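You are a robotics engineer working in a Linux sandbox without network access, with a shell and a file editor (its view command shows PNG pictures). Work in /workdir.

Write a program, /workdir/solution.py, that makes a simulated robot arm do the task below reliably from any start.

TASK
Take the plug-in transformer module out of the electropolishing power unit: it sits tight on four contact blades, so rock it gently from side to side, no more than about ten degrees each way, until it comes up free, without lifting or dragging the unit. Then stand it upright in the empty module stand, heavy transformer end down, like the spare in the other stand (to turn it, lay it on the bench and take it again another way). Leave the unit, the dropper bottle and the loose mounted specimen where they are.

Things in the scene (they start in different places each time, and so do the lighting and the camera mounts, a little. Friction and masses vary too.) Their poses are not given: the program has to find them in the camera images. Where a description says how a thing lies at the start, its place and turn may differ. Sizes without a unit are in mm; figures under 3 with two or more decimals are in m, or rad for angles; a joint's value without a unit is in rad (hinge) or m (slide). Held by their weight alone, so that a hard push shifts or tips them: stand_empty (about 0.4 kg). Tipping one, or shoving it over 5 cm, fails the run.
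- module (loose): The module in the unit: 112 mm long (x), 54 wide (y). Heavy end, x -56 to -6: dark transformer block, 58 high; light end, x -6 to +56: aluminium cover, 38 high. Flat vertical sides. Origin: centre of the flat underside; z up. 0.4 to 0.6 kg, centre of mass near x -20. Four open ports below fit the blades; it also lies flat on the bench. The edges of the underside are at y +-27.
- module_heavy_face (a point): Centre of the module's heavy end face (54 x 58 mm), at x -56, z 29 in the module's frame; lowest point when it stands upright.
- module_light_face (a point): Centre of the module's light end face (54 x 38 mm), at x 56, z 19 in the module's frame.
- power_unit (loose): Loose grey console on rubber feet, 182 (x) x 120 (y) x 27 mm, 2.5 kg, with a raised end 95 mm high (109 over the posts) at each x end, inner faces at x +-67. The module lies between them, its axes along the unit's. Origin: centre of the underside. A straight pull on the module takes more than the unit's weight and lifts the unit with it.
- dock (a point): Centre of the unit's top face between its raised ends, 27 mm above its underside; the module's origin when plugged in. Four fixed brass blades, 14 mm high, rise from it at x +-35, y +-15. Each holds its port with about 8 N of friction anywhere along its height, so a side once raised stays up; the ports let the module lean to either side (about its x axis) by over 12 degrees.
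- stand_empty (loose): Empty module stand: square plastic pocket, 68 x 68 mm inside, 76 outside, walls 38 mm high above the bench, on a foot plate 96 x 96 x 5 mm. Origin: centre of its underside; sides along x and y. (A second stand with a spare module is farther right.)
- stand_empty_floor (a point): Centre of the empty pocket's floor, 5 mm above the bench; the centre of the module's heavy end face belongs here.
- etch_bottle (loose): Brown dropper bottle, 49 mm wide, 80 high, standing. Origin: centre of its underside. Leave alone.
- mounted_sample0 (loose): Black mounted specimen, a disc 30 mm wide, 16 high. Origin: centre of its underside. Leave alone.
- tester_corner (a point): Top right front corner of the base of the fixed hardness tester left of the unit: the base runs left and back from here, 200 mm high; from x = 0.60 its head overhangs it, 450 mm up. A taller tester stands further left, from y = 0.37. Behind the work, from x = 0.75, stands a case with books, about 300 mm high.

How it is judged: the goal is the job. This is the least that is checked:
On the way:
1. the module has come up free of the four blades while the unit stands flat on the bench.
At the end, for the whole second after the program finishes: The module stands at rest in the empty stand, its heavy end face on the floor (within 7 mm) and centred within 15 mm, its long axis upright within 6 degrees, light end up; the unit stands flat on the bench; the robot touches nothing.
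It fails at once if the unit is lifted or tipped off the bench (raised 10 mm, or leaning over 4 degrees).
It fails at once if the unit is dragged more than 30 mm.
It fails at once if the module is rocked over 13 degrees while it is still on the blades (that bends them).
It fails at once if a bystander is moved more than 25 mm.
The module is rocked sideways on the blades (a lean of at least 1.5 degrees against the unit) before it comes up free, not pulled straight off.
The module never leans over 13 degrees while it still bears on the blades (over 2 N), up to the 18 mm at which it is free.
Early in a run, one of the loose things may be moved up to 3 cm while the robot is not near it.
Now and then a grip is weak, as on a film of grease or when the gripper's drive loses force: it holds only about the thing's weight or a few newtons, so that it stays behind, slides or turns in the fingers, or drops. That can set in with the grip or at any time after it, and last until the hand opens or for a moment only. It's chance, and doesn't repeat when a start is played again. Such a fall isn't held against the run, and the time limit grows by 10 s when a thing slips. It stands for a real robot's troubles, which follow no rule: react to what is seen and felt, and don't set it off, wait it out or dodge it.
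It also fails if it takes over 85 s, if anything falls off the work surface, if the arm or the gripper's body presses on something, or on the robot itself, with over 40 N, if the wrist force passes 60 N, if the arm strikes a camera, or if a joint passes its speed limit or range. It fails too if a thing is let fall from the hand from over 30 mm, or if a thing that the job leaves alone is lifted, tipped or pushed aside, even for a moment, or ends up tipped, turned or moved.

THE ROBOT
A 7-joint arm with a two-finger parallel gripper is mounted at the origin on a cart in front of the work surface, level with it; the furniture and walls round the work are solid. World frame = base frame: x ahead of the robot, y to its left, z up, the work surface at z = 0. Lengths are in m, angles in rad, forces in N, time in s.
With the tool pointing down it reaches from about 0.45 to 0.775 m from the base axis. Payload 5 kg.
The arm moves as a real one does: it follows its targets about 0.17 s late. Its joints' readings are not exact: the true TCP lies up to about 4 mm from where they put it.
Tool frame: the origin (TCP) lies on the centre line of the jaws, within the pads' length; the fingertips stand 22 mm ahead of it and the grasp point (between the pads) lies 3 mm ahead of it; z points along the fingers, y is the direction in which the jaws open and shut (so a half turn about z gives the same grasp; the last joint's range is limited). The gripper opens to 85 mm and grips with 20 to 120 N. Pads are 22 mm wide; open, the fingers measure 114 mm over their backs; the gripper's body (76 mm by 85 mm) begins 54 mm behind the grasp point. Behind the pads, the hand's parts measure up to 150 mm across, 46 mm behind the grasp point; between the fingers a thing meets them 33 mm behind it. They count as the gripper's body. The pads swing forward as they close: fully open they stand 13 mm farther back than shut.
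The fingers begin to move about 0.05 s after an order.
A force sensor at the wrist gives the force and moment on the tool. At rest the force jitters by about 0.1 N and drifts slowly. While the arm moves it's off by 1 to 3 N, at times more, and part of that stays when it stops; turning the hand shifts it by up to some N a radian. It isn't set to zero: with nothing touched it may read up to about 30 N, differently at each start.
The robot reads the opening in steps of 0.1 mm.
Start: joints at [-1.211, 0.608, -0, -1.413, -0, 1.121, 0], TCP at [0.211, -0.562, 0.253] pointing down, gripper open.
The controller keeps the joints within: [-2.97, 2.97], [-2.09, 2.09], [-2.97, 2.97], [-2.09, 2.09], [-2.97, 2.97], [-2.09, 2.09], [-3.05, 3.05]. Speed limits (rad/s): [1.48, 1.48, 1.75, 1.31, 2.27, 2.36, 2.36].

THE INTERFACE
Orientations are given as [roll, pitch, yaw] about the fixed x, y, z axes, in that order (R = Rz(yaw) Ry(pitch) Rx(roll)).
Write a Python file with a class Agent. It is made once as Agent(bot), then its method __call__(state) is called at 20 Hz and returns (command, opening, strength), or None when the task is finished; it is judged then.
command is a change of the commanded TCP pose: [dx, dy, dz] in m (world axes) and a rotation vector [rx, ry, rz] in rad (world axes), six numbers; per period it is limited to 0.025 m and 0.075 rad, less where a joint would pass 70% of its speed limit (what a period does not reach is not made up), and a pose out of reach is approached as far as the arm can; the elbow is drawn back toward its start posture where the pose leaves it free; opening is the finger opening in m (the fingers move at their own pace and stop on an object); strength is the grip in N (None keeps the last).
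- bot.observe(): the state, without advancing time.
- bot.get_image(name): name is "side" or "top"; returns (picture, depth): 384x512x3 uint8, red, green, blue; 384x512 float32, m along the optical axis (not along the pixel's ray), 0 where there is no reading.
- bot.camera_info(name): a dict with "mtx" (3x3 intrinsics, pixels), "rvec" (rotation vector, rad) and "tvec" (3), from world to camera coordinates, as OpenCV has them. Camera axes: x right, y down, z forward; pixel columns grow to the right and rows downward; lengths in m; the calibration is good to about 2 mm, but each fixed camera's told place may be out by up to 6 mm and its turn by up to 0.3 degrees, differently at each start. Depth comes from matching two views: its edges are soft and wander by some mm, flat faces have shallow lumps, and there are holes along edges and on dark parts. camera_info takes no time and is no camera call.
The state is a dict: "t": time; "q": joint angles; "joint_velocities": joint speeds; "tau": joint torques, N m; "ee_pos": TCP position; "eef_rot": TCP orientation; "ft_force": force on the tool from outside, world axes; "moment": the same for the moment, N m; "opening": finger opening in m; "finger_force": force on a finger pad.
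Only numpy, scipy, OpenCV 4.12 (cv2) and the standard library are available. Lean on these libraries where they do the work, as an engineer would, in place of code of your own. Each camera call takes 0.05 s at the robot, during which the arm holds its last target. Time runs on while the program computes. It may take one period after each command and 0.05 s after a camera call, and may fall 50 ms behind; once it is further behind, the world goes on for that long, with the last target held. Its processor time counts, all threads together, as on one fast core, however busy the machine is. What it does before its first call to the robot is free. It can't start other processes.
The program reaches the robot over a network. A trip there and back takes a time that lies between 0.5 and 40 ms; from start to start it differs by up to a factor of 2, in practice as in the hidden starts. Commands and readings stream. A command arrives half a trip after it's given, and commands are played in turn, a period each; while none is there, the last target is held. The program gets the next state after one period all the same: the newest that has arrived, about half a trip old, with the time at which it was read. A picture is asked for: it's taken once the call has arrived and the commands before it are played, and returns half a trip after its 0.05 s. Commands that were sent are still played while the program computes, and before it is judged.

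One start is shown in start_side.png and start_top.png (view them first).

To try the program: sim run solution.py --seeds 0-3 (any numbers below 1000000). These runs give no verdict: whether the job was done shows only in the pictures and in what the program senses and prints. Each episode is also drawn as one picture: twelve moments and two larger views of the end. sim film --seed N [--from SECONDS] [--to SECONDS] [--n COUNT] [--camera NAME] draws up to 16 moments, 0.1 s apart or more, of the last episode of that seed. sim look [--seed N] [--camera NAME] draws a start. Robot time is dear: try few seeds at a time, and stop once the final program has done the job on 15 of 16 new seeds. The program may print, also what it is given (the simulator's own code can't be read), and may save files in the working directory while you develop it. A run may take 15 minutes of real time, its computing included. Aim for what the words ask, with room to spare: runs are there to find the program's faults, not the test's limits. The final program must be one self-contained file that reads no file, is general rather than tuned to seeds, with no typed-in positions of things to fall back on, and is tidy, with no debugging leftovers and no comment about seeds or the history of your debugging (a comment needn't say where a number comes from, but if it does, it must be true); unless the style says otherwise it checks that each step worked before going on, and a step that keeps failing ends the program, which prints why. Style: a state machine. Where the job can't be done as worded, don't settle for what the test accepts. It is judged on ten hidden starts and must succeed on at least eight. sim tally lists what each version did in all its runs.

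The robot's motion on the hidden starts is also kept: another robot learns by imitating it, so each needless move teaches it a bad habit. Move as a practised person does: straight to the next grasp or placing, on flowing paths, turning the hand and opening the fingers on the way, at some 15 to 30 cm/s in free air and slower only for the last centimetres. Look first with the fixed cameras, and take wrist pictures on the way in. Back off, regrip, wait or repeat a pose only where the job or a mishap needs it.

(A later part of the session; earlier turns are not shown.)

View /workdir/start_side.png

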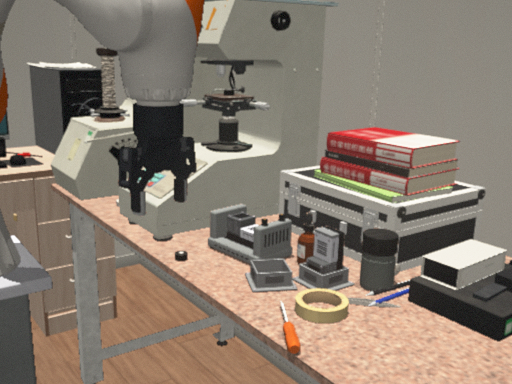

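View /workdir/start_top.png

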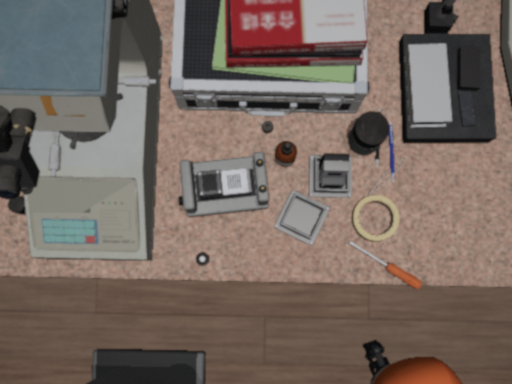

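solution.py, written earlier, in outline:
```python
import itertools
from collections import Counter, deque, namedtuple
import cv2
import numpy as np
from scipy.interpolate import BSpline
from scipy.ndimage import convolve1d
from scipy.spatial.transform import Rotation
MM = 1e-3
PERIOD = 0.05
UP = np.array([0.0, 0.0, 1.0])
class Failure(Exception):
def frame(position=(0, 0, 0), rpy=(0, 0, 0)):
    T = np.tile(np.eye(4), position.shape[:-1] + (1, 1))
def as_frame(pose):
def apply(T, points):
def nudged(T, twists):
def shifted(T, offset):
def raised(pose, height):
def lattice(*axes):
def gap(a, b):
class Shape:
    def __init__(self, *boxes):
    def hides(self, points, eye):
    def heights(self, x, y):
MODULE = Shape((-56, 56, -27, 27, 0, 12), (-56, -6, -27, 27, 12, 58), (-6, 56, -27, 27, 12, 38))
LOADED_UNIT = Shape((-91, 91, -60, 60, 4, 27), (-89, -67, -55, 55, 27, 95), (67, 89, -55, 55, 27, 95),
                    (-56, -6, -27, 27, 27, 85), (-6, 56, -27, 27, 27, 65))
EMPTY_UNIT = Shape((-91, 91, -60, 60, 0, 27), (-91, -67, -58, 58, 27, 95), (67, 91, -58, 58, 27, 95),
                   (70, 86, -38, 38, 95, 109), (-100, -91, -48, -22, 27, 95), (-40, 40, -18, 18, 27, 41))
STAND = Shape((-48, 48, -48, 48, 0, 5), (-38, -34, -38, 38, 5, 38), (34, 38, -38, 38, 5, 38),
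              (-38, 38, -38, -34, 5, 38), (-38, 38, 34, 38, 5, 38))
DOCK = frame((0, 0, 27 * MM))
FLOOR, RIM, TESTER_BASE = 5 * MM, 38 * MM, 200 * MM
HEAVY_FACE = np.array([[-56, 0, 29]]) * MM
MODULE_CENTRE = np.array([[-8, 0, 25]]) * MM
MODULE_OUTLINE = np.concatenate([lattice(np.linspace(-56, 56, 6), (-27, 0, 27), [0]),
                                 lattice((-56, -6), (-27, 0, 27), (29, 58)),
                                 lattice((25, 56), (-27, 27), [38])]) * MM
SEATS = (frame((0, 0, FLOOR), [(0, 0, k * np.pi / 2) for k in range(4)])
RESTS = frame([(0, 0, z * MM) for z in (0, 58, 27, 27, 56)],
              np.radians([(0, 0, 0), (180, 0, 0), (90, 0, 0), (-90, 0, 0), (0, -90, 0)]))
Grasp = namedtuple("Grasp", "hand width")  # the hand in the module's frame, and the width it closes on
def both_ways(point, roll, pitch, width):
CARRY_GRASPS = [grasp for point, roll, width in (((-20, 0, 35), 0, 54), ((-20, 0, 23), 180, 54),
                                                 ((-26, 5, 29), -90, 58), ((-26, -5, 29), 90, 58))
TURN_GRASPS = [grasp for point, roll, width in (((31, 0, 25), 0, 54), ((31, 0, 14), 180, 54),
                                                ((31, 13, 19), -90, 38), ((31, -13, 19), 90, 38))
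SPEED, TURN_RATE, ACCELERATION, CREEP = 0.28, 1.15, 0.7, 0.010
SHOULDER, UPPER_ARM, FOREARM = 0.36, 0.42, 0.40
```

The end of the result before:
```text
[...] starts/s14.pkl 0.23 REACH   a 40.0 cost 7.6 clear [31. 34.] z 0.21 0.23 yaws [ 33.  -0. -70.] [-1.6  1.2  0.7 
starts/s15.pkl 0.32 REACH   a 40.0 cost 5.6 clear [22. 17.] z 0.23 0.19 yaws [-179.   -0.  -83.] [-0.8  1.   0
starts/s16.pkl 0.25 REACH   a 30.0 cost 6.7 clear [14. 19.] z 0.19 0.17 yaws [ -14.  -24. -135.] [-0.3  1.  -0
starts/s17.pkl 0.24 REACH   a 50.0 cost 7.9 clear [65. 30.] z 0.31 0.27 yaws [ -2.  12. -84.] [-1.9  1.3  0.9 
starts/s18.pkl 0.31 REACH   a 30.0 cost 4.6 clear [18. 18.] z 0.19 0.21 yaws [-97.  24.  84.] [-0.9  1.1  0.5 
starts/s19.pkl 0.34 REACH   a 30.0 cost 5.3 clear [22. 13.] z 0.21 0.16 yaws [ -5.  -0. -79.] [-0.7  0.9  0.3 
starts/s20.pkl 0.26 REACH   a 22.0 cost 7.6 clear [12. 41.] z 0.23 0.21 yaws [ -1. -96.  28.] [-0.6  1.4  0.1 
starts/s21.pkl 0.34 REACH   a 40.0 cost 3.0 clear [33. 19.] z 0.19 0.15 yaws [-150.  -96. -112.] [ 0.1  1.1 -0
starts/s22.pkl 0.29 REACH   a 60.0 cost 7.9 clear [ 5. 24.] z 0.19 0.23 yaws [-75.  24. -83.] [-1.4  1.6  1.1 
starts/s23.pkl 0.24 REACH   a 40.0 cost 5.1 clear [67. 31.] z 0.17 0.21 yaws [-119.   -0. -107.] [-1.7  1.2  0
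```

```bash
cd /workdir; mkdir -p logs; cat > dev/tail.py <<'E'


import pickle as _pk, time as _tm
_Base = Agent
class Agent(_Base):
    def __init__(s, bot):
        super().__init__(bot); s.f=None; s.last=None; s.slow=[]
    def w(s,*a): _pk.dump(a,s.f); s.f.flush()
    def picture(s,name):
        im=s.bot.get_image(name); st=s.bot.observe()
        s.w('pic',name,s.name,st,im,s.arm.pose.copy(),s.arm.bias.copy(),s.module,s.stand,s.unit,s.grasp and tuple(s.grasp),getattr(s,name).centre,getattr(s,name).depth_scale)
        return View(getattr(s,name),*im,st['q'])
    def learn_bias(s,*r):
        super().learn_bias(*r); print('  bias',(s.arm.bias[:2]*1e3).round(1),[(d[:2].round(2).tolist(),round(v*1e3,1)) for d,v,_ in r])
    def make_plan(s,*a):
        super().make_plan(*a); print('  plan',s.plan.spot[:2,3].round(3),round(np.degrees(np.arctan2(s.plan.spot[1,0],s.plan.spot[0,0]))),'a',round(np.degrees(np.arcsin(s.plan.turn.hand[0,2]))),'cost',round(s.plan_cost,1))
    def enter(s,name):
        x=''
        if s.name=='ALIGN' and name=='INSERT': x=' shift %s'%((s.seat[:3]+[0,0,HOVER]-s.arm.pose[:3])*1e3).round(1)+' rot %s'%np.degrees(s.seat[3:]-s.arm.pose[3:]).round(1)
        if s.name=='INSERT': x=' dz %.1f F %s'%((s.arm.hand()[2,3]-s.seat[2])*1e3,(s.arm.force-s.tare[:3]).round(1))
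        if s.name=='LAY': x=' w %.1f'%s.weight
        for n in('unit','stand'):
            T=getattr(s,n);o=getattr(s,'o'+n,None)
            if o is not None and T is not o: x+=' %s MOVED %s %.1fdeg'%(n,((T-o)[:2,3]*1e3).round(1),np.degrees(gap(T,o)[1]))
            setattr(s,'o'+n,T)
        print('%.1f %s>%s%s'%(s.arm.state['t'],s.name,name,x)); super().enter(name)
    def __call__(s,st):
        if s.f is None:
            k=int(abs(st['ft_force'][0])*1e5); print('id',k); s.f=open('/workdir/logs/%d.pkl'%k,'wb'); s.w('info',s.bot.camera_info('top'),s.bot.camera_info('side'))
        t=_tm.process_time(); r=super().__call__(st); t=_tm.process_time()-t
        s.w('st',s.name,st,s.arm.pose.copy(),s.arm.bias.copy(),s.arm.opening,s.arm.strength,t)
        return r
E
cat > dev/go.sh <<'E'
cd /workdir; cat solution.py dev/tail.py > dev/logged.py; sim run dev/logged.py --seeds $1 > dev/last.log 2>&1
python3 - <<'X'
import re,os
t=open('/workdir/dev/last.log').read()
for blk in re.split(r'(?m)^(?=seed \d+: )',t):
    m=re.match(r'seed (\d+): .*?id (\d+)',blk,re.S)
    if m and os.path.exists(f'/workdir/logs/{m[2]}.pkl'): os.rename(f'/workdir/logs/{m[2]}.pkl',f'/workdir/logs/s{m[1]}.pkl')
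t=re.sub(r'\(forces smoothed.*?\)','',t);t=re.sub(r'\n    (?=\d+\.\d [A-Z]+>)',' | ',t);print(re.sub(r'    id \d+\n|  printed:\n','',t))
X
E
bash dev/go.sh 1-1
```

```text
seed 1: ran (24.75 s, 0.55 s of it while the program computed)
  peaks : {'wrist_N': 42.46, 'joint_speed': 0.69}
      bias [-5.2  3.8] [([0.81, -0.59], np.float64(-12.8))]
      plan [ 0.44  -0.292] -96 a 22 cost 2.7 | 0.0 SURVEY>REACH | 3.6 REACH>GRIP
      bias [-3.   5.3] [([0.94, 0.33], np.float64(-0.9))] | 5.0 GRIP>ROCK | 7.9 ROCK>LAY | 11.8 LAY>REGRIP w 4.1 stand MOVED [ 23.  -10.5] 0.7deg
      bias [-1.2  3. ] [([0.99, -0.1], np.float64(-1.3)), ([-0.44, -0.05], np.float64(-8.9))] | 13.1 REGRIP>TURN | 16.7 TURN>ALIGN | 17.8 ALIGN>INSERT shift [  3.5  -6.  -15.5] rot [ 0.  -1.8 -0. ]
    20.0 s, INSERT: the module met the rim; going to INSERT. | 20.0 INSERT>INSERT dz 40.6 F [-0.  -0.1  0.4] | 22.3 INSERT>RELEASE dz 1.6 F [-1.1  1.1  8.1] | 23.3 RELEASE>DONE
    Done: the module stands in the stand.
seed 1 drawn, picture: /workdir/pics/film_27_1.png
1 run
```

View /workdir/pics/film_27_1.png

```bash
cd /workdir; cat > dev/lg.py <<'E'
import sys,pickle,time;sys.path.insert(0,'.');sys.path.insert(0,'dev')
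from solution import *
np.set_printoptions(suppress=True,linewidth=220,precision=2)
def load(seed):
    f=open(f'logs/s{seed}.pkl','rb');R=[]
    while 1:
        try:R.append(pickle.load(f))
        except Exception:return R
def views(R):
    out=[]
    for r in R:
        if r[0]=='pic':
            _,name,state,st,im,pose,bias,module,stand,unit,grasp,centre,scale=r
            c=Camera(R[0][1 if name=='top' else 2]);c.centre=centre;c.depth_scale=scale;v=View(c,*im,st['q']);v.picture=im[0]
            v.name,v.state,v.st,v.pose,v.bias,v.module,v.stand,v.unit,v.grasp=name,state,st,pose,bias,module,stand,unit,grasp and Grasp(*grasp);out.append(v)
    return out
def draw(view,items,c,k=5,r=45):
    uv=view.camera.project(c)[0];u0,v0=(uv-r).astype(int)
    im=cv2.warpAffine(view.picture[...,::-1],np.array([[k,0,-u0*k],[0,k,-v0*k]],float),(2*r*k,2*r*k),flags=cv2.INTER_CUBIC)
    im=(255*(im/255.)**.7).astype('u1')
    for sh,T,col in items:
      P=sh.edges.reshape(-1,3);P=P[~sh.hides(P,apply(np.linalg.inv(T),view.camera.centre)[0])]
      for p in view.camera.project(apply(T,P))[0]: cv2.circle(im,tuple(np.rint((p-(u0,v0))*k).astype(int)),1,col,-1)
    return im
if __name__=='__main__':
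    R=load(sys.argv[1]);a,b=map(float,sys.argv[2:4]);n=int(sys.argv[4]) if len(sys.argv)>4 else 1;S=[r for r in R if r[0]=='st'];F0=S[0][2]['ft_force'];M0=S[0][2]['moment']
    for _,name,st,pose,bias,op,sg,cpu in S[::n]:
        if a<=st['t']<=b:
            h=frame(st['ee_pos']+bias,st['eef_rot'])@frame((0,0,TCP_BACK),(np.pi,0,0));p=as_pose(h)
            print('%.2f %-6s'%(st['t'],name),(pose[:3]*1e3).round(1),np.degrees(pose[3:]).round(1),((p-pose)[:3]*1e3).round(1),'F',(st['ft_force']-F0).round(1),st['moment']-M0,'%.0f %.1f %.0f/%.0f cpu%.0f'%(op*1e3,st['opening']*1e3,st['finger_force'],sg,cpu*1e3))
E
python3 dev/lg.py 1 3 8.5 2;python3 dev/lg.py 1 9.8 13.8;python3 dev/lg.py 1 17.5 22.5 2
cat > dev/al.py <<'E'
from lg import *
o=[]
for seed in sys.argv[1:]:
    R=load(seed);V=views(R);row=[]
    for i,v in enumerate(V):
        if v.state in('REGRIP','ALIGN') and v.name=='top':
            T=v.module if v.state=='REGRIP' else as_frame(v.pose)@np.linalg.inv(v.grasp.hand)
            nxt=V[i+2] if i+2<len(V) else v
            T2=nxt.module if v.state=='REGRIP' else as_frame(v.pose)@np.linalg.inv(nxt.grasp.hand)
            for w in V[i:i+2]: row.append(draw(w,[(MODULE,T,(0,0,255)),(MODULE,T2,(0,255,0))]+[(STAND,nxt.stand,(255,255,0))]*(v.state=='ALIGN'),T[:3,3]))
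            print(seed,v.state,depth_fit(V[i:i+2],np.array([T,T2])),((T2-T)[:3,3]*1e3).round(1))
    row=row[:2]+row[-2:];o.append(np.hstack(row+[row[0]*0]*(4-len(row))))
cv2.imwrite('pics/a.png',np.vstack(o))
E
python3 dev/al.py 1
```

View /workdir/pics/a.png

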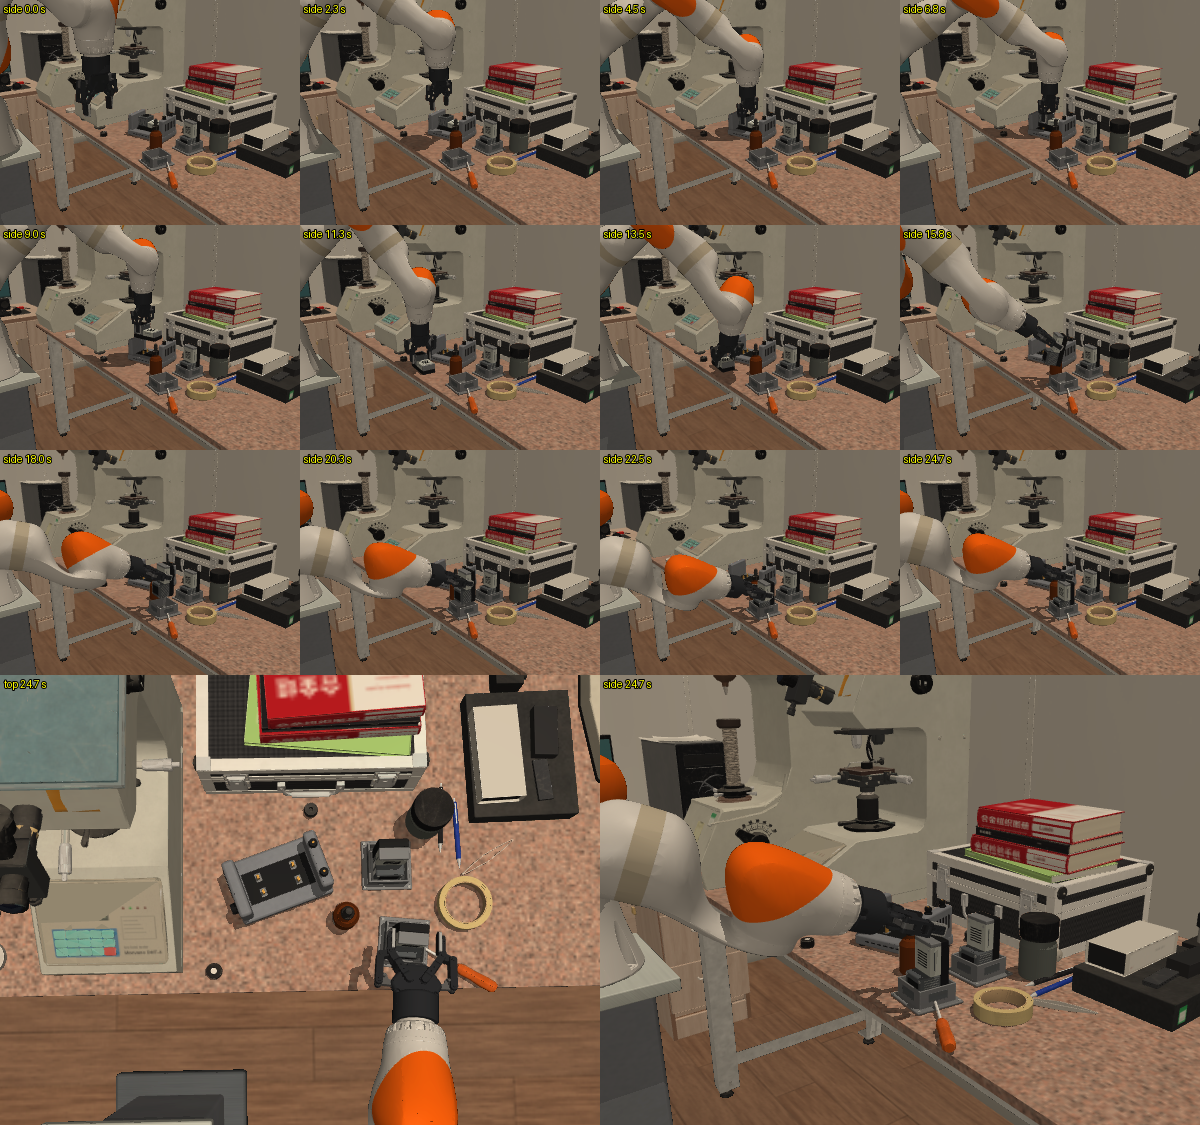

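```text
3.06 REACH  [ 586.7 -265.7   69.8] [  0.    0.  -70.6] [-0.6 -0.5 21.1] F [ 0.2 -0.2 -0.4] [-0.01  0.   -0.  ] 85 85.0 0/20 cpu0
3.16 REACH  [ 586.7 -265.7   64.1] [  0.    0.  -70.6] [-0.2 -0.1 17.2] F [ 0.4 -0.2 -0.3] [-0.01  0.01  0.  ] 85 85.0 0/20 cpu0
3.26 REACH  [ 586.7 -265.7   62.1] [  0.    0.  -70.6] [-0.1 -0.  10.9] F [ 0.4  0.2 -0.5] [-0.   -0.    0.01] 85 85.0 0/20 cpu0
3.36 REACH  [ 586.7 -265.7   62. ] [  0.    0.  -70.6] [-0.1  0.   4.9] F [-0.6  0.2 -0.8] [-0.    0.01 -0.  ] 78 85.0 0/20 cpu1
3.46 REACH  [ 586.7 -265.7   62. ] [  0.    0.  -70.6] [-0.1  0.   1.6] F [-0.  -0.2 -0.3] [-0.01  0.01 -0.01] 78 82.7 0/20 cpu0
3.56 GRIP   [ 586.7 -265.7   62. ] [  0.    0.  -70.6] [-0.   0.   0.5] F [ 0.1 -0.1 -0.2] [-0.01  0.02  0.  ] 77 78.0 0/20 cpu1
3.66 GRIP   [ 586.7 -265.7   62. ] [  0.    0.  -70.6] [-0.   0.   0.1] F [-0.  -0.  -0.3] [-0.01  0.01 -0.  ] 74 77.0 0/20 cpu0
3.76 GRIP   [ 586.7 -265.7   62. ] [  0.    0.  -70.6] [-0. -0.  0.] F [ 0.  -0.1 -0.3] [0.   0.02 0.01] 72 74.3 0/20 cpu0
3.86 GRIP   [ 586.7 -265.7   62. ] [  0.    0.  -70.6] [ 0. -0.  0.] F [0.2 0.3 0. ] [-0.01  0.    0.01] 69 71.7 0/20 cpu0
3.96 GRIP   [ 586.7 -265.7   62. ] [  0.    0.  -70.6] [-0. -0.  0.] F [-0.1  0.3  0. ] [-0.01  0.02  0.  ] 66 69.2 0/20 cpu0
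4.06 GRIP   [ 586.7 -265.7   62. ] [  0.    0.  -70.6] [-0. -0.  0.] F [ 0.3  0.3 -0. ] [-0.02  0.   -0.  ] 64 66.5 0/20 cpu0
4.16 GRIP   [ 586.7 -265.7   62. ] [  0.    0.  -70.6] [ 0. -0.  0.] F [-0.   0.1  0. ] [ 0. -0. -0.] 61 63.9 0/20 cpu0
4.26 GRIP   [ 586.7 -265.7   62. ] [  0.    0.  -70.6] [-0. -0.  0.] F [ 0.1  0.  -0.1] [0.   0.01 0.01] 59 61.4 0/20 cpu0
4.36 GRIP   [ 586.5 -265.8   62. ] [  0.    0.  -70.6] [0.1 0.  0. ] F [-8.4 -1.6  8.7] [-0.34  1.93 -0.13] 59 58.8 4/20 cpu2
4.46 GRIP   [ 585.  -266.3   62. ] [  0.    0.  -70.6] [1.3 0.3 0.1] F [-1.1  0.8  0.2] [ 0.06  0.07 -0.  ] 59 58.8 0/20 cpu0
4.56 GRIP   [ 584.2 -266.6   62. ] [  0.    0.  -70.6] [2.2 0.7 0. ] F [ 0.2  0.2 -0. ] [-0.   -0.01 -0.  ] 59 59.3 0/20 cpu0
4.66 GRIP   [ 584.2 -266.6   62. ] [  0.    0.  -70.6] [ 1.3  0.5 -0. ] F [ 0.2 -0.2 -0.2] [-0.01  0.01  0.  ] 59 59.3 0/20 cpu0
4.76 GRIP   [ 584.2 -266.6   62. ] [  0.    0.  -70.6] [0.4 0.1 0. ] F [ 0.2 -0.1  0. ] [-0.    0.02  0.01] 0 59.3 0/80 cpu0
4.86 GRIP   [ 584.2 -266.6   62. ] [  0.    0.  -70.6] [ 0.2 -0.   0.3] F [ 0.2  1.5 13.8] [ 0.19  0.09 -0.13] 0 53.2 86/80 cpu0
4.96 ROCK   [ 585.8 -265.3   63. ] [  1.1   0.  -70.6] [ 0.7  0.2 -0.7] F [-0.8  1.5  8.2] [ 0.18  0.44 -0.09] 0 53.2 85/80 cpu0
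5.06 ROCK   [ 584.8 -265.6   65. ] [  3.2   0.  -70.6] [ 1.7  0.5 -2.7] F [-0.5  0.2  7.5] [-0.18  0.64 -0.12] 0 53.2 85/80 cpu0
5.16 ROCK   [ 584.  -265.9   66.3] [  4.9   0.  -70.6] [ 1.9  0.8 -3.6] F [ 1.1 -1.2 -6.3] [-0.3   0.17  0.01] 0 53.2 85/80 cpu0
5.26 ROCK   [ 583.5 -266.2   66.9] [  6.2   0.  -70.6] [ 1.4  0.9 -3.1] F [  2.3  -1.1 -15.4] [-0.16 -0.26  0.04] 0 53.2 86/80 cpu0
5.36 ROCK   [ 583.2 -266.4   67.1] [  6.9   0.  -70.6] [ 0.7  0.7 -2.1] F [  1.4  -1.9 -15.2] [-0.25  0.06 -0.01] 0 53.2 86/80 cpu0
5.46 ROCK   [ 583.3 -266.5   67.1] [  6.9   0.  -70.6] [-0.1  0.5 -1.3] F [  0.7  -1.8 -15. ] [-0.25  0.32 -0.04] 0 53.2 86/80 cpu0
5.56 ROCK   [ 583.6 -266.4   67.3] [  6.2   0.  -70.6] [-0.8  0.2 -1. ] F [  0.5  -1.2 -14.7] [-0.17  0.49 -0.02] 0 53.2 86/80 cpu0
5.66 ROCK   [ 584.2 -266.3   67.6] [  4.9   0.  -70.6] [-1.5 -0.1 -1.1] F [ -0.2  -0.7 -13.5] [-0.08  0.45 -0.02] 0 53.2 86/80 cpu0
5.76 ROCK   [ 585.1 -266.    68. ] [  3.2   0.  -70.6] [-2.1 -0.3 -1.4] F [ -0.7  -0.3 -13.5] [-0.06  0.49 -0.  ] 0 53.2 86/80 cpu0
5.86 ROCK   [ 586.  -265.7   68.7] [  1.1   0.  -70.6] [-2.5 -0.5 -1.7] F [ -1.2  -0.3 -10.3] [0.05 0.51 0.  ] 0 53.2 87/80 cpu0
5.96 ROCK   [ 587.  -265.3   69.4] [ -1.1   0.  -70.6] [-2.7 -0.7 -2.1] F [-1.5  0.3 -9. ] [ 0.14  0.4  -0.01] 0 53.2 87/80 cpu0
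6.06 ROCK   [ 587.9 -264.9   70.1] [ -3.2   0.  -70.6] [-2.6 -0.7 -2.2] F [-0.4  0.2 -9.3] [0.23 0.13 0.01] 0 53.2 87/80 cpu0
6.16 ROCK   [ 588.8 -264.6   70.7] [ -4.9   0.  -70.6] [-2.5 -0.6 -2.2] F [  1.2   0.6 -11.6] [ 0.3  -0.19  0.02] 0 53.2 87/80 cpu1
6.26 ROCK   [ 589.5 -264.3   71.1] [ -6.2   0.  -70.6] [-2.1 -0.5 -1.9] F [  1.5   0.7 -12.6] [ 0.34 -0.45  0.04] 0 53.2 87/80 cpu0
6.36 ROCK   [ 589.9 -264.2   71.3] [ -6.9   0.  -70.6] [-1.6 -0.2 -1.5] F [  1.8   0.5 -13.6] [ 0.36 -0.54  0.05] 0 53.2 87/80 cpu1
6.46 ROCK   [ 590.  -264.2   71.4] [ -6.9   0.  -70.6] [-1.   0.  -1.1] F [  1.2   0.2 -13.5] [ 0.35 -0.56  0.03] 0 53.2 87/80 cpu0
6.56 ROCK   [ 589.7 -264.3   71.6] [ -6.2   0.  -70.6] [-0.3  0.3 -1.1] F [  1.4  -0.2 -12.8] [ 0.33 -0.5   0.04] 0 53.2 87/80 cpu0
6.66 ROCK   [ 589.2 -264.5   71.9] [ -4.9   0.  -70.6] [ 0.5  0.6 -1.2] F [  0.9  -0.3 -14.7] [ 0.31 -0.48  0.05] 0 53.2 87/80 cpu0
6.76 ROCK   [ 588.3 -264.8   72.4] [ -3.2   0.  -70.6] [ 1.1  0.8 -1.5] F [  0.1  -0.1 -13.4] [ 0.26 -0.23  0.02] 0 53.2 87/80 cpu0
6.86 ROCK   [ 587.3 -265.2   72.9] [ -1.1   0.  -70.6] [ 1.6  1.  -1.7] F [ -0.6   0.3 -12.7] [ 0.19  0.05 -0.02] 0 53.2 87/80 cpu0
6.96 ROCK   [ 586.2 -265.5   73.6] [  1.1   0.  -70.6] [ 1.9  1.  -2. ] F [ -2.2   0.1 -10.7] [ 0.09  0.39 -0.05] 0 53.2 87/80 cpu0
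7.06 ROCK   [ 585.1 -265.9   74.3] [  3.2   0.  -70.6] [ 2.   1.  -2.2] F [-1.6 -0.1 -9.9] [ 0.07  0.46 -0.05] 0 53.2 87/80 cpu0
7.16 ROCK   [ 584.2 -266.2   74.9] [  4.9   0.  -70.6] [ 1.9  0.9 -2.2] F [ -1.6   0.1 -10.7] [ 0.02  0.48 -0.05] 0 53.2 87/80 cpu0
7.26 ROCK   [ 583.5 -266.4   75.6] [  6.2   0.  -70.6] [ 1.7  0.6 -2.1] F [-1.6 -0.2 -1.4] [-0.02  0.6  -0.03] 0 53.2 88/80 cpu0
7.36 ROCK   [ 583.1 -266.5   76.2] [  6.9   0.  -70.6] [ 1.1  0.5 -2. ] F [-1.9 -0.4 -5.8] [0.03 0.47 0.01] 0 53.2 88/80 cpu0
7.46 ROCK   [ 583.  -266.6   76.5] [  6.9   0.  -70.6] [ 0.3  0.3 -1.7] F [-0.6 -0.3 -8. ] [-0.02  0.36 -0.01] 0 53.2 87/80 cpu0
7.56 ROCK   [ 583.3 -266.5   77.5] [  6.2   0.  -70.6] [-0.1 -0.2 -1.6] F [-0.7 -0.8 -0.8] [-0.24  0.27 -0.03] 0 53.2 88/80 cpu0
7.66 ROCK   [ 583.9 -266.3   78.3] [  4.9   0.  -70.6] [-1.  -0.3 -2. ] F [-1.1 -0.2 -4.1] [-0.08  0.27 -0.  ] 0 53.2 88/80 cpu0
7.76 ROCK   [ 584.7 -266.    79.2] [  3.2   0.  -70.6] [-1.7 -0.5 -2.2] F [-0.4 -0.6 -4.3] [-0.07  0.24 -0.01] 0 53.2 88/80 cpu0
7.86 ROCK   [ 585.7 -265.7   80.2] [  1.1   0.  -70.6] [-2.2 -0.7 -2.4] F [-0.3 -0.2 -4.5] [-0.07  0.21 -0.01] 0 53.2 88/80 cpu0
8.26 LAY    [ 585.7 -265.7   81. ] [  1.    0.  -70.6] [-0.1  0.1 -1.1] F [ 0.  -0.1 -4.3] [-0.01  0.07 -0.  ] 0 53.2 88/80 cpu0
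8.36 LAY    [ 585.7 -265.7   84.9] [  0.8   0.  -70.6] [-0.2  0.1 -4.8] F [ 0.2 -0.1 -4.6] [-0.01  0.06  0.  ] 0 53.2 88/80 cpu0
8.46 LAY    [ 585.6 -265.7   92.9] [  0.3   0.  -70.6] [ -0.2   0.1 -12. ] F [-0.2 -0.  -4.9] [ 0.    0.06 -0.  ] 0 53.2 88/80 cpu0
9.81 LAY    [ 442.1 -272.1   45.7] [  0.   0. -96.] [ 0.7  0.  22.4] F [-0.2 -0.5 -4.9] [0.02 0.01 0.04] 0 53.2 87/25 cpu0
9.86 LAY    [ 442.1 -272.1   43.8] [  0.   0. -96.] [ 0.3  0.  17.8] F [-0.4 -0.2 -5.3] [-0.    0.01  0.05] 0 53.2 87/25 cpu0
9.91 LAY    [ 442.1 -272.1   42.2] [  0.   0. -96.] [ 0.1  0.1 14.1] F [-0.5 -0.2 -5.5] [-0.    0.    0.03] 0 53.2 87/25 cpu0
9.96 LAY    [ 442.1 -272.1   40.9] [  0.   0. -96.] [ 0.   0.1 11.2] F [-0.6 -0.2 -5.1] [-0.01  0.    0.03] 0 53.2 87/25 cpu0
10.01 LAY    [ 442.1 -272.1   39.8] [  0.   0. -96.] [-0.1  0.1  8.9] F [-0.3 -0.1 -5.1] [ 0.02 -0.01  0.03] 0 53.2 87/25 cpu0
10.06 LAY    [ 442.1 -272.1   38.9] [  0.   0. -96.] [-0.1  0.1  7.2] F [-0.2  0.  -4.7] [-0.01 -0.01  0.02] 0 53.2 87/25 cpu0
10.11 LAY    [ 442.1 -272.1   38.1] [  0.   0. -96.] [-0.1  0.1  5.9] F [-0.6 -0.  -4.2] [0.01 0.01 0.04] 0 53.2 87/25 cpu0
10.16 LAY    [ 442.1 -272.1   37.5] [  0.   0. -96.] [-0.1  0.1  4.9] F [-0.4 -0.4 -4.4] [ 0.01 -0.01  0.04] 0 53.2 87/25 cpu0
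10.21 LAY    [ 442.1 -272.1   36.9] [  0.   0. -96.] [-0.1  0.1  4.1] F [-0.3 -0.1 -4.1] [ 0.01 -0.01  0.04] 0 53.2 87/25 cpu0
10.26 LAY    [ 442.1 -272.1   36.4] [  0.   0. -96.] [-0.1  0.1  3.4] F [-0.1 -0.  -4.4] [0.   0.01 0.03] 0 53.2 87/25 cpu0
10.31 LAY    [ 442.1 -272.1   35.9] [  0.   0. -96.] [-0.1  0.1  3. ] F [-0.3 -0.2 -4.5] [ 0.01 -0.01  0.04] 0 53.2 87/25 cpu0
10.36 LAY    [ 442.1 -272.1   35.4] [  0.   0. -96.] [-0.1  0.1  2.7] F [-0.3 -0.1 -4.4] [-0.    0.    0.03] 0 53.2 87/25 cpu0
10.41 LAY    [ 442.1 -272.1   34.9] [  0.   0. -96.] [-0.1  0.1  2.5] F [-0.3 -0.  -4.2] [ 0.01 -0.01  0.04] 0 53.2 87/25 cpu0
10.46 LAY    [ 442.1 -272.1   34.4] [  0.   0. -96.] [-0.1  0.1  2.4] F [-0.4  0.  -4.2] [ 0.   -0.    0.03] 0 53.2 87/25 cpu0
10.51 LAY    [ 442.1 -272.1   33.9] [  0.   0. -96.] [-0.1  0.1  2.3] F [-0.  -0.1 -4.2] [ 0.   -0.    0.04] 0 53.2 87/25 cpu0
10.56 LAY    [ 442.1 -272.1   35.7] [  0.   0. -96.] [-0.1  0.1  0. ] F [-0.4  1.   4.8] [0.06 0.12 0.03] 0 53.2 89/25 cpu0
10.61 LAY    [ 442.1 -272.1   35.7] [  0.   0. -96.] [-0.1  0.1 -0.2] F [-6.2  5.1 35.6] [ 0.83  2.19 -0.  ] 0 53.2 92/25 cpu0
10.66 LAY    [ 442.1 -272.1   35.7] [  0.   0. -96.] [-0.   0.1 -0.2] F [-9.8  7.3 48.1] [ 1.22  2.91 -0.01] 0 53.2 93/25 cpu0
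10.71 LAY    [ 442.1 -272.1   35.7] [  0.   0. -96.] [-0.   0.  -0.1] F [-5.2  4.1 26.7] [ 0.66  1.86 -0.06] 0 53.2 92/25 cpu0
10.76 LAY    [ 442.1 -272.1   35.8] [  0.   0. -96.] [-0.   0.  -0.2] F [-3.8  2.7 15.2] [ 0.39  1.25 -0.05] 0 53.2 90/25 cpu0
10.81 LAY    [ 442.1 -272.1   35.8] [  0.   0. -96.] [-0.   0.  -0.2] F [-2.6  1.7  8.9] [ 0.22  0.81 -0.05] 0 53.2 89/25 cpu0
10.86 LAY    [ 442.1 -272.1   35.8] [  0.   0. -96.] [-0.   0.  -0.2] F [-1.5  1.2  5.2] [ 0.1   0.56 -0.05] 66 53.2 89/25 cpu0
10.91 LAY    [ 442.1 -272.1   35.8] [  0.   0. -96.] [-0.   0.  -0.2] F [-0.8  0.6  1.3] [ 0.01  0.32 -0.03] 66 53.2 88/25 cpu0
10.96 LAY    [ 442.1 -272.1   35.8] [  0.   0. -96.] [-0.1  0.  -0.2] F [-0.4  0.5  0.2] [0.   0.02 0.04] 66 55.6 0/25 cpu0
11.01 LAY    [ 442.  -272.5   36.2] [  0.    0.2 -96. ] [ 0.   0.4 -0.4] F [-0.5 -0.2  0.1] [-0.02 -0.01  0.04] 66 62.6 0/25 cpu0
11.06 LAY    [ 441.9 -273.8   37.3] [  0.    0.7 -96. ] [ 0.2  1.7 -1.5] F [-0.3 -0.1  0. ] [-0.02 -0.02  0.03] 66 65.9 0/25 cpu0
11.11 LAY    [ 441.6 -276.6   39.3] [  0.    1.9 -96. ] [ 0.5  4.5 -3.4] F [-0.2  0.3  0.1] [-0.   -0.    0.03] 66 66.0 0/25 cpu0
11.16 LAY    [ 441.2 -280.5   41.7] [  0.    3.6 -96. ] [ 0.9  8.3 -5.7] F [-0.2  0.6 -0.5] [0.01 0.   0.04] 66 66.0 0/25 cpu0
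11.21 LAY    [ 440.7 -285.3   43.7] [  0.    5.7 -96. ] [ 1.3 12.7 -7.4] F [-0.3  1.1 -0.1] [ 0.04 -0.01  0.04] 66 66.0 0/25 cpu0
11.26 LAY    [ 440.2 -290.4   44.8] [  0.    7.9 -96. ] [ 1.8 16.8 -7.6] F [ 0.1  1.8 -0.1] [ 0.05 -0.02  0.04] 66 66.0 0/25 cpu0
11.31 LAY    [ 439.6 -296.    44.6] [  0.   10.4 -96. ] [ 2.1 20.3 -6.1] F [-0.4  2.3  0. ] [ 0.05 -0.02  0.04] 66 66.0 0/25 cpu0
11.36 LAY    [ 439.  -301.8   42.9] [  0.   12.9 -96. ] [ 2.4 23.  -2.8] F [0.1 1.7 0.4] [-0.   -0.02  0.04] 66 66.0 0/25 cpu0
11.41 LAY    [ 438.4 -307.6   39.8] [  0.   15.4 -96. ] [ 2.6 24.9  1.8] F [ 0.1  1.1 -0.4] [-0.06  0.01  0.04] 66 66.0 0/25 cpu0
11.46 LAY    [ 437.8 -312.9   35.7] [  0.   17.7 -96. ] [ 2.6 25.6  6.8] F [-0.1  0.6  0.9] [-0.12  0.01  0.03] 66 66.0 0/25 cpu0
11.51 LAY    [ 437.3 -317.3   31.4] [  0.   19.6 -96. ] [ 2.6 24.9 11.1] F [-0.  -0.2  0.5] [-0.16 -0.    0.04] 66 66.0 0/25 cpu0
11.56 LAY    [ 437.  -320.4   28. ] [  0.   20.9 -96. ] [ 2.4 22.5 13.4] F [-0.4 -0.4  1.1] [-0.23  0.    0.03] 66 66.0 0/25 cpu0
11.61 LAY    [ 436.8 -322.1   26. ] [  0.   21.7 -96. ] [ 2.  18.7 13.4] F [-1.1 -0.8  0.5] [-0.31  0.02  0.01] 66 66.0 0/25 cpu0
11.66 LAY    [ 436.8 -322.7   25.2] [  0.   21.9 -96. ] [ 1.5 14.1 11.3] F [-0.7 -2.1  0.1] [-0.38  0.02  0.03] 66 66.0 0/25 cpu0
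11.71 LAY    [ 436.8 -322.8   25. ] [  0.  22. -96.] [1.  9.6 8.3] F [-0.5 -2.5 -0.9] [-0.47  0.03  0.03] 66 66.0 0/25 cpu0
11.76 REGRIP [ 436.8 -322.8   25. ] [  0.  22. -96.] [0.5 6.  5.4] F [-0.2 -2.4 -0.9] [-0.51  0.04  0.03] 66 66.0 0/25 cpu0
11.81 REGRIP [ 436.8 -322.8   25. ] [  0.  22. -96.] [0.2 3.4 3.2] F [-0.7 -1.8 -1.4] [-0.51  0.04  0.03] 66 66.0 0/25 cpu0
11.86 REGRIP [ 436.8 -322.8   25. ] [  0.  22. -96.] [0.  1.8 1.8] F [-0.8 -1.5 -0.6] [-0.5   0.03  0.03] 66 66.0 0/25 cpu0
11.91 REGRIP [ 436.8 -322.8   25. ] [  0.  22. -96.] [-0.   1.   0.9] F [-0.6 -0.8 -0.6] [-0.49  0.02  0.03] 66 66.0 0/25 cpu0
11.96 REGRIP [ 436.8 -322.8   25. ] [  0.  22. -96.] [-0.1  0.5  0.5] F [-0.3 -0.8 -0.3] [-0.47  0.03  0.04] 66 66.0 0/25 cpu0
12.01 REGRIP [ 438.6 -324.7   25. ] [  0.  22. -96.] [-0.1 -0.2  0.2] F [-0.2 -0.8 -0.4] [-0.47  0.02  0.04] 66 66.0 0/25 cpu21
12.22 REGRIP [ 438.7 -323.4   25. ] [  0.   22.  -96.1] [-0.2 -1.8  0. ] F [-0.1 -0.3 -0.3] [-0.46  0.04  0.03] 66 66.0 0/25 cpu0
12.27 REGRIP [ 439.  -320.8   25. ] [  0.   22.  -96.3] [-0.4 -4.3  0. ] F [-0.3 -0.4 -0.6] [-0.47  0.02  0.02] 66 66.0 0/25 cpu0
12.32 REGRIP [ 439.2 -317.8   25. ] [  0.   22.  -96.5] [-0.6 -7.1 -0. ] F [-0.3 -0.6 -0.3] [-0.47  0.03  0.02] 66 66.0 0/25 cpu0
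12.37 REGRIP [ 439.4 -315.4   25. ] [  0.   22.  -96.6] [-0.8 -9.  -0. ] F [-0.5 -1.  -0.5] [-0.48  0.04  0.04] 66 66.0 0/25 cpu0
12.42 REGRIP [ 439.5 -314.3   25. ] [  0.   22.  -96.7] [-0.8 -9.  -0. ] F [-0.5 -1.4  0.1] [-0.5   0.04  0.03] 66 66.0 0/25 cpu0
12.47 REGRIP [ 439.6 -313.9   25. ] [  0.   22.  -96.7] [-0.7 -7.6 -0. ] F [-0.5 -0.6  0. ] [-0.48  0.03  0.02] 66 66.0 0/25 cpu0
12.52 REGRIP [ 439.6 -313.9   25. ] [  0.   22.  -96.7] [-0.5 -5.5 -0. ] F [-0.7 -0.   0.4] [-0.45  0.02  0.03] 66 66.0 0/25 cpu0
12.57 REGRIP [ 439.6 -313.9   25. ] [  0.   22.  -96.7] [-0.3 -3.5 -0. ] F [-0.2  0.1 -0.1] [-0.45  0.03  0.03] 66 66.0 0/25 cpu0
12.62 REGRIP [ 439.6 -313.9   25. ] [  0.   22.  -96.7] [-0.2 -2.1  0. ] F [-0.2  0.1  0. ] [-0.44  0.03  0.03] 66 66.0 0/25 cpu1
12.67 REGRIP [ 439.6 -313.9   25. ] [  0.   22.  -96.7] [-0.  -1.2  0. ] F [-0.4 -0.1 -0.1] [-0.44  0.03  0.03] 66 66.0 0/25 cpu1
12.72 REGRIP [ 439.6 -313.9   25. ] [  0.   22.  -96.7] [-0.  -0.6  0. ] F [-0.7 -0.2 -0.1] [-0.45  0.05  0.03] 0 66.0 0/25 cpu0
12.77 REGRIP [ 439.6 -313.9   25. ] [  0.   22.  -96.7] [-0.  -0.3  0. ] F [-0.7 -0.4 -0.1] [-0.45  0.05  0.03] 0 66.0 0/25 cpu51
12.82 REGRIP [ 439.6 -313.9   25. ] [  0.   22.  -96.7] [-0.  -0.2  0. ] F [-0.3 -0.2 -0.4] [-0.47  0.03  0.05] 0 63.6 0/100 cpu0
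12.87 REGRIP [ 439.6 -313.9   25. ] [  0.   22.  -96.7] [-0.  -0.1  0. ] F [-0.5 -0.3 -0.4] [-0.46  0.04  0.03] 0 56.6 0/100 cpu0
12.92 REGRIP [ 439.6 -313.9   25. ] [  0.   22.  -96.7] [ 0.1 -0.2  0.4] F [-0.5 -3.7 15.3] [0.03 0.1  0.01] 0 52.7 103/100 cpu0
12.97 REGRIP [ 439.6 -313.9   25. ] [  0.   22.  -96.7] [ 0.1 -0.2  0.4] F [-1.9 -2.  13.8] [0.27 0.45 0.18] 0 52.7 104/100 cpu0
13.02 REGRIP [ 439.6 -313.9   25. ] [  0.   22.  -96.7] [ 0.1 -0.2  0.4] F [-2.1 -2.3 14.1] [0.29 0.49 0.2 ] 0 52.7 104/100 cpu0
13.07 TURN   [ 439.6 -313.9   25.3] [  0.   22.  -96.7] [ 0.1 -0.2  0.1] F [-2.1 -2.3 14.3] [0.29 0.52 0.23] 0 52.7 104/100 cpu14
13.12 TURN   [ 439.6 -313.9   26.2] [  0.   22.  -96.7] [ 0.1 -0.2 -0.8] F [-2.  -2.2 14.2] [0.29 0.52 0.23] 0 52.7 104/100 cpu0
13.17 TURN   [ 439.6 -313.9   28.2] [  0.   22.  -96.7] [ 0.1 -0.2 -2.8] F [-2.  -1.9 13.4] [0.21 0.49 0.22] 0 52.7 104/100 cpu0
13.22 TURN   [ 439.6 -313.9   31.1] [  0.   22.  -96.7] [ 0.1 -0.2 -5.6] F [-0.5 -2.2  6.8] [-0.22  0.27  0.12] 0 52.7 103/100 cpu0
13.27 TURN   [ 439.6 -313.9   34.7] [  0.   22.  -96.7] [ 0.1 -0.1 -9.1] F [ 0.1 -0.1 -3.9] [-0.77  0.03 -0.01] 0 52.5 105/100 cpu0
13.32 TURN   [ 439.6 -313.9   38.8] [  0.   22.  -96.7] [ -0.1  -0.  -12.5] F [-0.4 -0.  -5.5] [-0.96  0.1   0.04] 0 52.5 105/100 cpu0
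13.37 TURN   [ 439.6 -313.9   43.7] [ -0.   22.  -96.7] [ -0.1   0.  -15.9] F [-0.2 -0.2 -5.2] [-0.97  0.1   0.04] 0 52.5 105/100 cpu0
13.42 TURN   [ 439.6 -313.9   49.5] [ -0.   22.  -96.7] [ -0.1   0.1 -19.4] F [-0.6 -0.5 -5.7] [-0.97  0.11  0.03] 0 52.5 105/100 cpu0
13.47 TURN   [ 439.6 -314.1   56.5] [ -0.   21.9 -96.6] [ -0.2   0.2 -23.4] F [-0.4 -0.7 -5.2] [-0.96  0.1   0.04] 0 52.5 105/100 cpu0
13.52 TURN   [ 439.7 -314.4   64.7] [ -0.   21.8 -96.5] [ -0.2   0.5 -27.9] F [-0.5 -0.2 -5.5] [-0.98  0.09  0.03] 0 52.5 105/100 cpu0
13.57 TURN   [ 439.8 -315.1   74.5] [ -0.   21.4 -96.2] [ -0.3   1.2 -33.3] F [-0.4 -0.6 -5.3] [-0.97  0.1   0.04] 0 52.5 105/100 cpu0
13.62 TURN   [ 440.  -316.6   85.8] [ -0.   20.8 -95.5] [ -0.5   2.6 -39.3] F [-0.7 -0.5 -6.1] [-0.97  0.11  0.03] 0 52.5 105/100 cpu0
13.67 TURN   [ 440.4 -319.    97.9] [ -0.   19.8 -94.5] [ -0.9   4.9 -45. ] F [ 0.1 -0.2 -6.2] [-0.99  0.11  0.04] 0 52.5 105/100 cpu1
13.72 TURN   [ 441.  -322.6  109.6] [ -0.   18.2 -92.9] [ -1.5   8.  -49.1] F [-1.3 -0.7 -6.7] [-0.97  0.1   0.05] 0 52.5 105/100 cpu0
13.77 TURN   [ 441.8 -327.2  119.4] [ -0.   16.2 -90.9] [ -2.1  11.9 -50. ] F [-0.1 -0.3 -6.2] [-0.94  0.08  0.04] 0 52.5 105/100 cpu0
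17.52 ALIGN  [ 474.  -519.4  139. ] [ -0. -68.  -6.] [0.  1.3 0.7] F [-0.6  1.4 -3.8] [ 0.26  1.82 -0.05] 0 52.5 105/100 cpu1
17.62 ALIGN  [ 474.  -519.4  139. ] [ -0. -68.  -6.] [-0.   0.7  0.4] F [-1.   1.3 -4. ] [ 0.24  1.83 -0.06] 0 52.5 105/100 cpu0
17.72 ALIGN  [ 474.  -519.4  139. ] [ -0. -68.  -6.] [-0.   0.2  0.1] F [-0.8  1.3 -4.2] [ 0.24  1.85 -0.06] 0 52.5 105/100 cpu0
17.82 INSERT [ 474.  -519.5  138.7] [ -0. -68.  -6.] [-0.1  0.1  0.3] F [-1.   1.2 -4.1] [ 0.24  1.83 -0.07] 0 52.5 105/35 cpu58
18.13 INSERT [ 474.4 -520.2  136.4] [ -0.  -68.2  -6. ] [-0.5  0.7  2.6] F [-1.   1.5 -3.7] [ 0.23  1.83 -0.06] 0 52.5 105/35 cpu0
18.23 INSERT [ 475.2 -521.5  132.2] [  0.  -68.6  -6. ] [-1.2  1.8  6.4] F [-0.9  1.5 -3.3] [ 0.24  1.81 -0.04] 0 52.5 105/35 cpu0
18.33 INSERT [ 475.9 -522.8  127.9] [  0. -69.  -6.] [-1.6  2.6  8.9] F [-0.5  1.3 -3.5] [ 0.24  1.8  -0.04] 0 52.5 105/35 cpu0
18.43 INSERT [ 476.7 -524.1  123.9] [  0.  -69.4  -6. ] [-1.7  2.8  9.6] F [-1.   1.1 -3.7] [ 0.26  1.83 -0.06] 0 52.5 105/35 cpu0
18.53 INSERT [ 477.2 -525.1  120. ] [  0.  -69.7  -6. ] [-1.6  2.5  9.4] F [-1.   1.2 -3.3] [ 0.26  1.86 -0.06] 0 52.5 105/35 cpu0
18.63 INSERT [ 477.4 -525.4  116.8] [  0.  -69.7  -6. ] [-1.1  1.7  8.6] F [-0.7  1.3 -4. ] [ 0.25  1.86 -0.07] 0 52.5 105/35 cpu0
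18.73 INSERT [ 477.4 -525.4  114.5] [  0.  -69.8  -6. ] [-0.5  0.6  7. ] F [-0.8  0.4 -4. ] [ 0.23  1.88 -0.07] 0 52.5 105/35 cpu0
18.83 INSERT [ 477.4 -525.4  112.9] [  0.  -69.8  -6. ] [-0.2  0.1  5.3] F [-1.3  1.4 -4. ] [ 0.25  1.88 -0.06] 0 52.5 105/35 cpu0
18.93 INSERT [ 477.4 -525.4  111.5] [  0.  -69.8  -6. ] [-0.1 -0.   4.1] F [-0.8  0.9 -3.7] [ 0.25  1.88 -0.07] 0 52.5 105/35 cpu0
19.03 INSERT [ 477.4 -525.4  110.1] [  0.  -69.8  -6. ] [-0.  -0.1  3.6] F [-1.1  0.8 -3.7] [ 0.24  1.88 -0.06] 0 52.5 105/35 cpu0
19.13 INSERT [ 477.4 -525.4  108.7] [  0.  -69.8  -6. ] [-0.  -0.1  3.4] F [-0.7  1.  -3.9] [ 0.26  1.87 -0.05] 0 52.5 105/35 cpu0
19.23 INSERT [ 477.4 -525.4  107.3] [  0.  -69.8  -6. ] [-0.  -0.2  3.4] F [-0.6  0.9 -4.1] [ 0.25  1.87 -0.05] 0 52.5 105/35 cpu0
19.33 INSERT [ 477.4 -525.4  110. ] [  0.  -69.8  -6. ] [ 0.1 -0.3 -0.3] F [-4.9  2.6 11.8] [ 0.17 -0.92  0.2 ] 0 52.5 106/35 cpu0
19.43 INSERT [ 477.4 -525.4  110. ] [  0.  -69.8  -6. ] [ 0.2 -0.3 -0.2] F [-3.1  2.5  9.4] [ 0.2  -0.64  0.18] 0 52.5 107/35 cpu0
19.53 INSERT [ 477.4 -525.4  111.3] [  0.  -69.8  -6. ] [ 0.1 -0.3 -1.3] F [0.1 0.9 0.6] [ 0.18  0.82 -0.07] 0 52.5 106/35 cpu0
19.63 INSERT [ 477.4 -525.4  115.3] [  0.  -69.8  -6. ] [ 0.  -0.2 -5.1] F [-0.7  0.9 -3.2] [ 0.23  1.63 -0.06] 0 52.5 106/35 cpu0
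19.73 INSERT [ 477.4 -525.4  117.8] [  0.  -69.8  -6. ] [-0.  -0.2 -6.4] F [-1.   1.  -4.4] [ 0.25  1.91 -0.06] 0 52.5 106/35 cpu0
19.83 INSERT [ 477.4 -525.4  118. ] [  0.  -69.8  -6. ] [-0.  -0.2 -3.8] F [-0.7  1.  -4. ] [ 0.25  1.86 -0.06] 0 52.5 106/35 cpu1
19.93 INSERT [ 477.4 -525.4  118. ] [  0.  -69.8  -6. ] [-0.  -0.2 -1.3] F [-1.   1.  -3.5] [ 0.24  1.84 -0.06] 0 52.5 106/35 cpu0
20.03 INSERT [ 477.2 -525.4  118.1] [  0.  -69.8  -6. ] [ 0.2 -0.2 -0.5] F [-1.   1.1 -3.7] [ 0.23  1.86 -0.06] 0 52.5 106/35 cpu4
20.13 INSERT [ 475.2 -525.2  118.8] [  0.  -69.8  -6. ] [ 2.2 -0.4 -0.8] F [-0.9  1.  -3.9] [ 0.25  1.87 -0.06] 0 52.5 106/35 cpu0
20.23 INSERT [ 472.9 -525.   118.4] [  0.  -69.8  -6. ] [ 4.1 -0.6 -0.2] F [-0.4  1.4 -4.3] [ 0.24  1.86 -0.06] 0 52.5 106/35 cpu0
20.33 INSERT [ 472.5 -525.   116.2] [  0.  -69.8  -6. ] [ 3.1 -0.4  2.4] F [-0.8  1.2 -3.9] [ 0.24  1.85 -0.04] 0 52.5 106/35 cpu0
20.43 INSERT [ 472.5 -525.   114.2] [  0.  -69.8  -6. ] [ 1.4 -0.3  4. ] F [-1.1  1.4 -3.9] [ 0.25  1.85 -0.06] 0 52.5 106/35 cpu0
20.53 INSERT [ 472.5 -525.   112.8] [  0.  -69.8  -6. ] [ 0.4 -0.3  4. ] F [-1.   1.1 -3.8] [ 0.25  1.87 -0.06] 0 52.5 106/35 cpu0
20.63 INSERT [ 472.5 -525.   111.3] [  0.  -69.8  -6. ] [ 0.2 -0.2  3.6] F [-0.8  1.  -3.9] [ 0.25  1.88 -0.05] 0 52.5 106/35 cpu0
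20.73 INSERT [ 472.5 -525.   109.9] [  0.  -69.8  -6. ] [ 0.  -0.2  3.5] F [-0.9  1.  -3.6] [ 0.25  1.87 -0.06] 0 52.5 106/35 cpu0
20.83 INSERT [ 472.5 -525.   108.5] [  0.  -69.8  -6. ] [-0.  -0.2  3.4] F [-1.   0.7 -3.7] [ 0.24  1.89 -0.05] 0 52.5 106/35 cpu0
20.93 INSERT [ 472.5 -525.   107.1] [  0.  -69.8  -6. ] [-0.  -0.2  3.4] F [-0.8  0.9 -3.9] [ 0.26  1.86 -0.07] 0 52.5 106/35 cpu0
21.03 INSERT [ 472.5 -525.   105.5] [  0.  -69.8  -6. ] [-0.  -0.2  3.6] F [-1.   1.2 -4. ] [ 0.25  1.87 -0.05] 0 52.5 106/35 cpu0
21.13 INSERT [ 472.5 -525.   102.9] [  0.  -69.8  -6. ] [-0.  -0.2  4.8] F [-0.9  1.3 -3.8] [ 0.26  1.86 -0.06] 0 52.5 106/35 cpu0
21.23 INSERT [ 472.5 -525.    98.2] [  0.  -69.8  -6. ] [-0.  -0.2  7.9] F [-1.   1.3 -3.8] [ 0.23  1.85 -0.05] 0 52.5 106/35 cpu1
21.33 INSERT [ 472.5 -525.    92.3] [  0.  -69.8  -6. ] [-0.  -0.2 11.2] F [-0.8  1.3 -3.3] [ 0.26  1.82 -0.06] 0 52.5 106/35 cpu0
21.43 INSERT [ 472.5 -525.    86.7] [  0.  -69.8  -6. ] [-0.  -0.3 12.8] F [-1.   1.2 -3.3] [ 0.25  1.85 -0.05] 0 52.5 106/35 cpu0
21.53 INSERT [ 472.5 -525.    82.7] [  0.  -69.8  -6. ] [-0.  -0.3 11.5] F [-1.4  1.3 -3.5] [ 0.24  1.87 -0.06] 0 52.5 106/35 cpu0
21.63 INSERT [ 472.5 -525.    80.6] [  0.  -69.8  -6. ] [-0.  -0.3  8.3] F [-0.6  0.9 -4. ] [ 0.24  1.89 -0.06] 0 52.5 106/35 cpu0
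21.73 INSERT [ 472.5 -525.    79.4] [  0.  -69.8  -6. ] [-0.  -0.2  5.3] F [-0.9  0.8 -3.7] [ 0.25  1.89 -0.06] 0 52.5 106/35 cpu0
21.83 INSERT [ 472.5 -525.    78.4] [  0.  -69.8  -6. ] [-0.  -0.2  3.5] F [-0.8  1.2 -3.7] [ 0.25  1.88 -0.07] 0 52.5 106/35 cpu1
21.93 INSERT [ 472.5 -525.    77.4] [  0.  -69.8  -6. ] [-0.  -0.2  2.8] F [-0.9  1.3 -4.1] [ 0.24  1.88 -0.06] 0 52.5 106/35 cpu0
22.03 INSERT [ 472.5 -525.    76.4] [  0.  -69.8  -6. ] [-0.  -0.2  2.5] F [-0.9  1.3 -4. ] [ 0.25  1.8  -0.07] 0 52.5 106/35 cpu0
22.13 INSERT [ 472.5 -525.    78.6] [  0.  -69.8  -6. ] [ 0.2 -0.3 -0.1] F [-0.3  1.2 12. ] [ 0.14 -0.73 -0.1 ] 0 52.5 106/35 cpu0
22.23 INSERT [ 472.5 -525.    78.6] [  0.  -69.8  -6. ] [ 0.3 -0.2 -0.1] F [-2.2  2.2  9.1] [0.34 0.01 0.07] 0 52.5 106/35 cpu0
22.33 RELEASE [ 472.5 -525.    78.6] [  0.  -69.8  -6. ] [ 0.1 -0.2  0.1] F [-1.8  2.1  2. ] [0.38 1.07 0.09] 72 52.5 106/35 cpu0
22.43 RELEASE [ 472.5 -525.    78.6] [  0.  -69.8  -6. ] [ 0.  -0.2  0.2] F [-0.9  0.9  0.6] [ 0.16  1.07 -0.06] 72 62.0 0/35 cpu0
1 REGRIP (array([0.51, 0.4 ]), array([0.02, 0.1 ])) [3.2 8.9 0. ]
1 ALIGN (array([0.32, 0.55]), array([0.11, 0.08])) [-3.9  6.  14.8]
```

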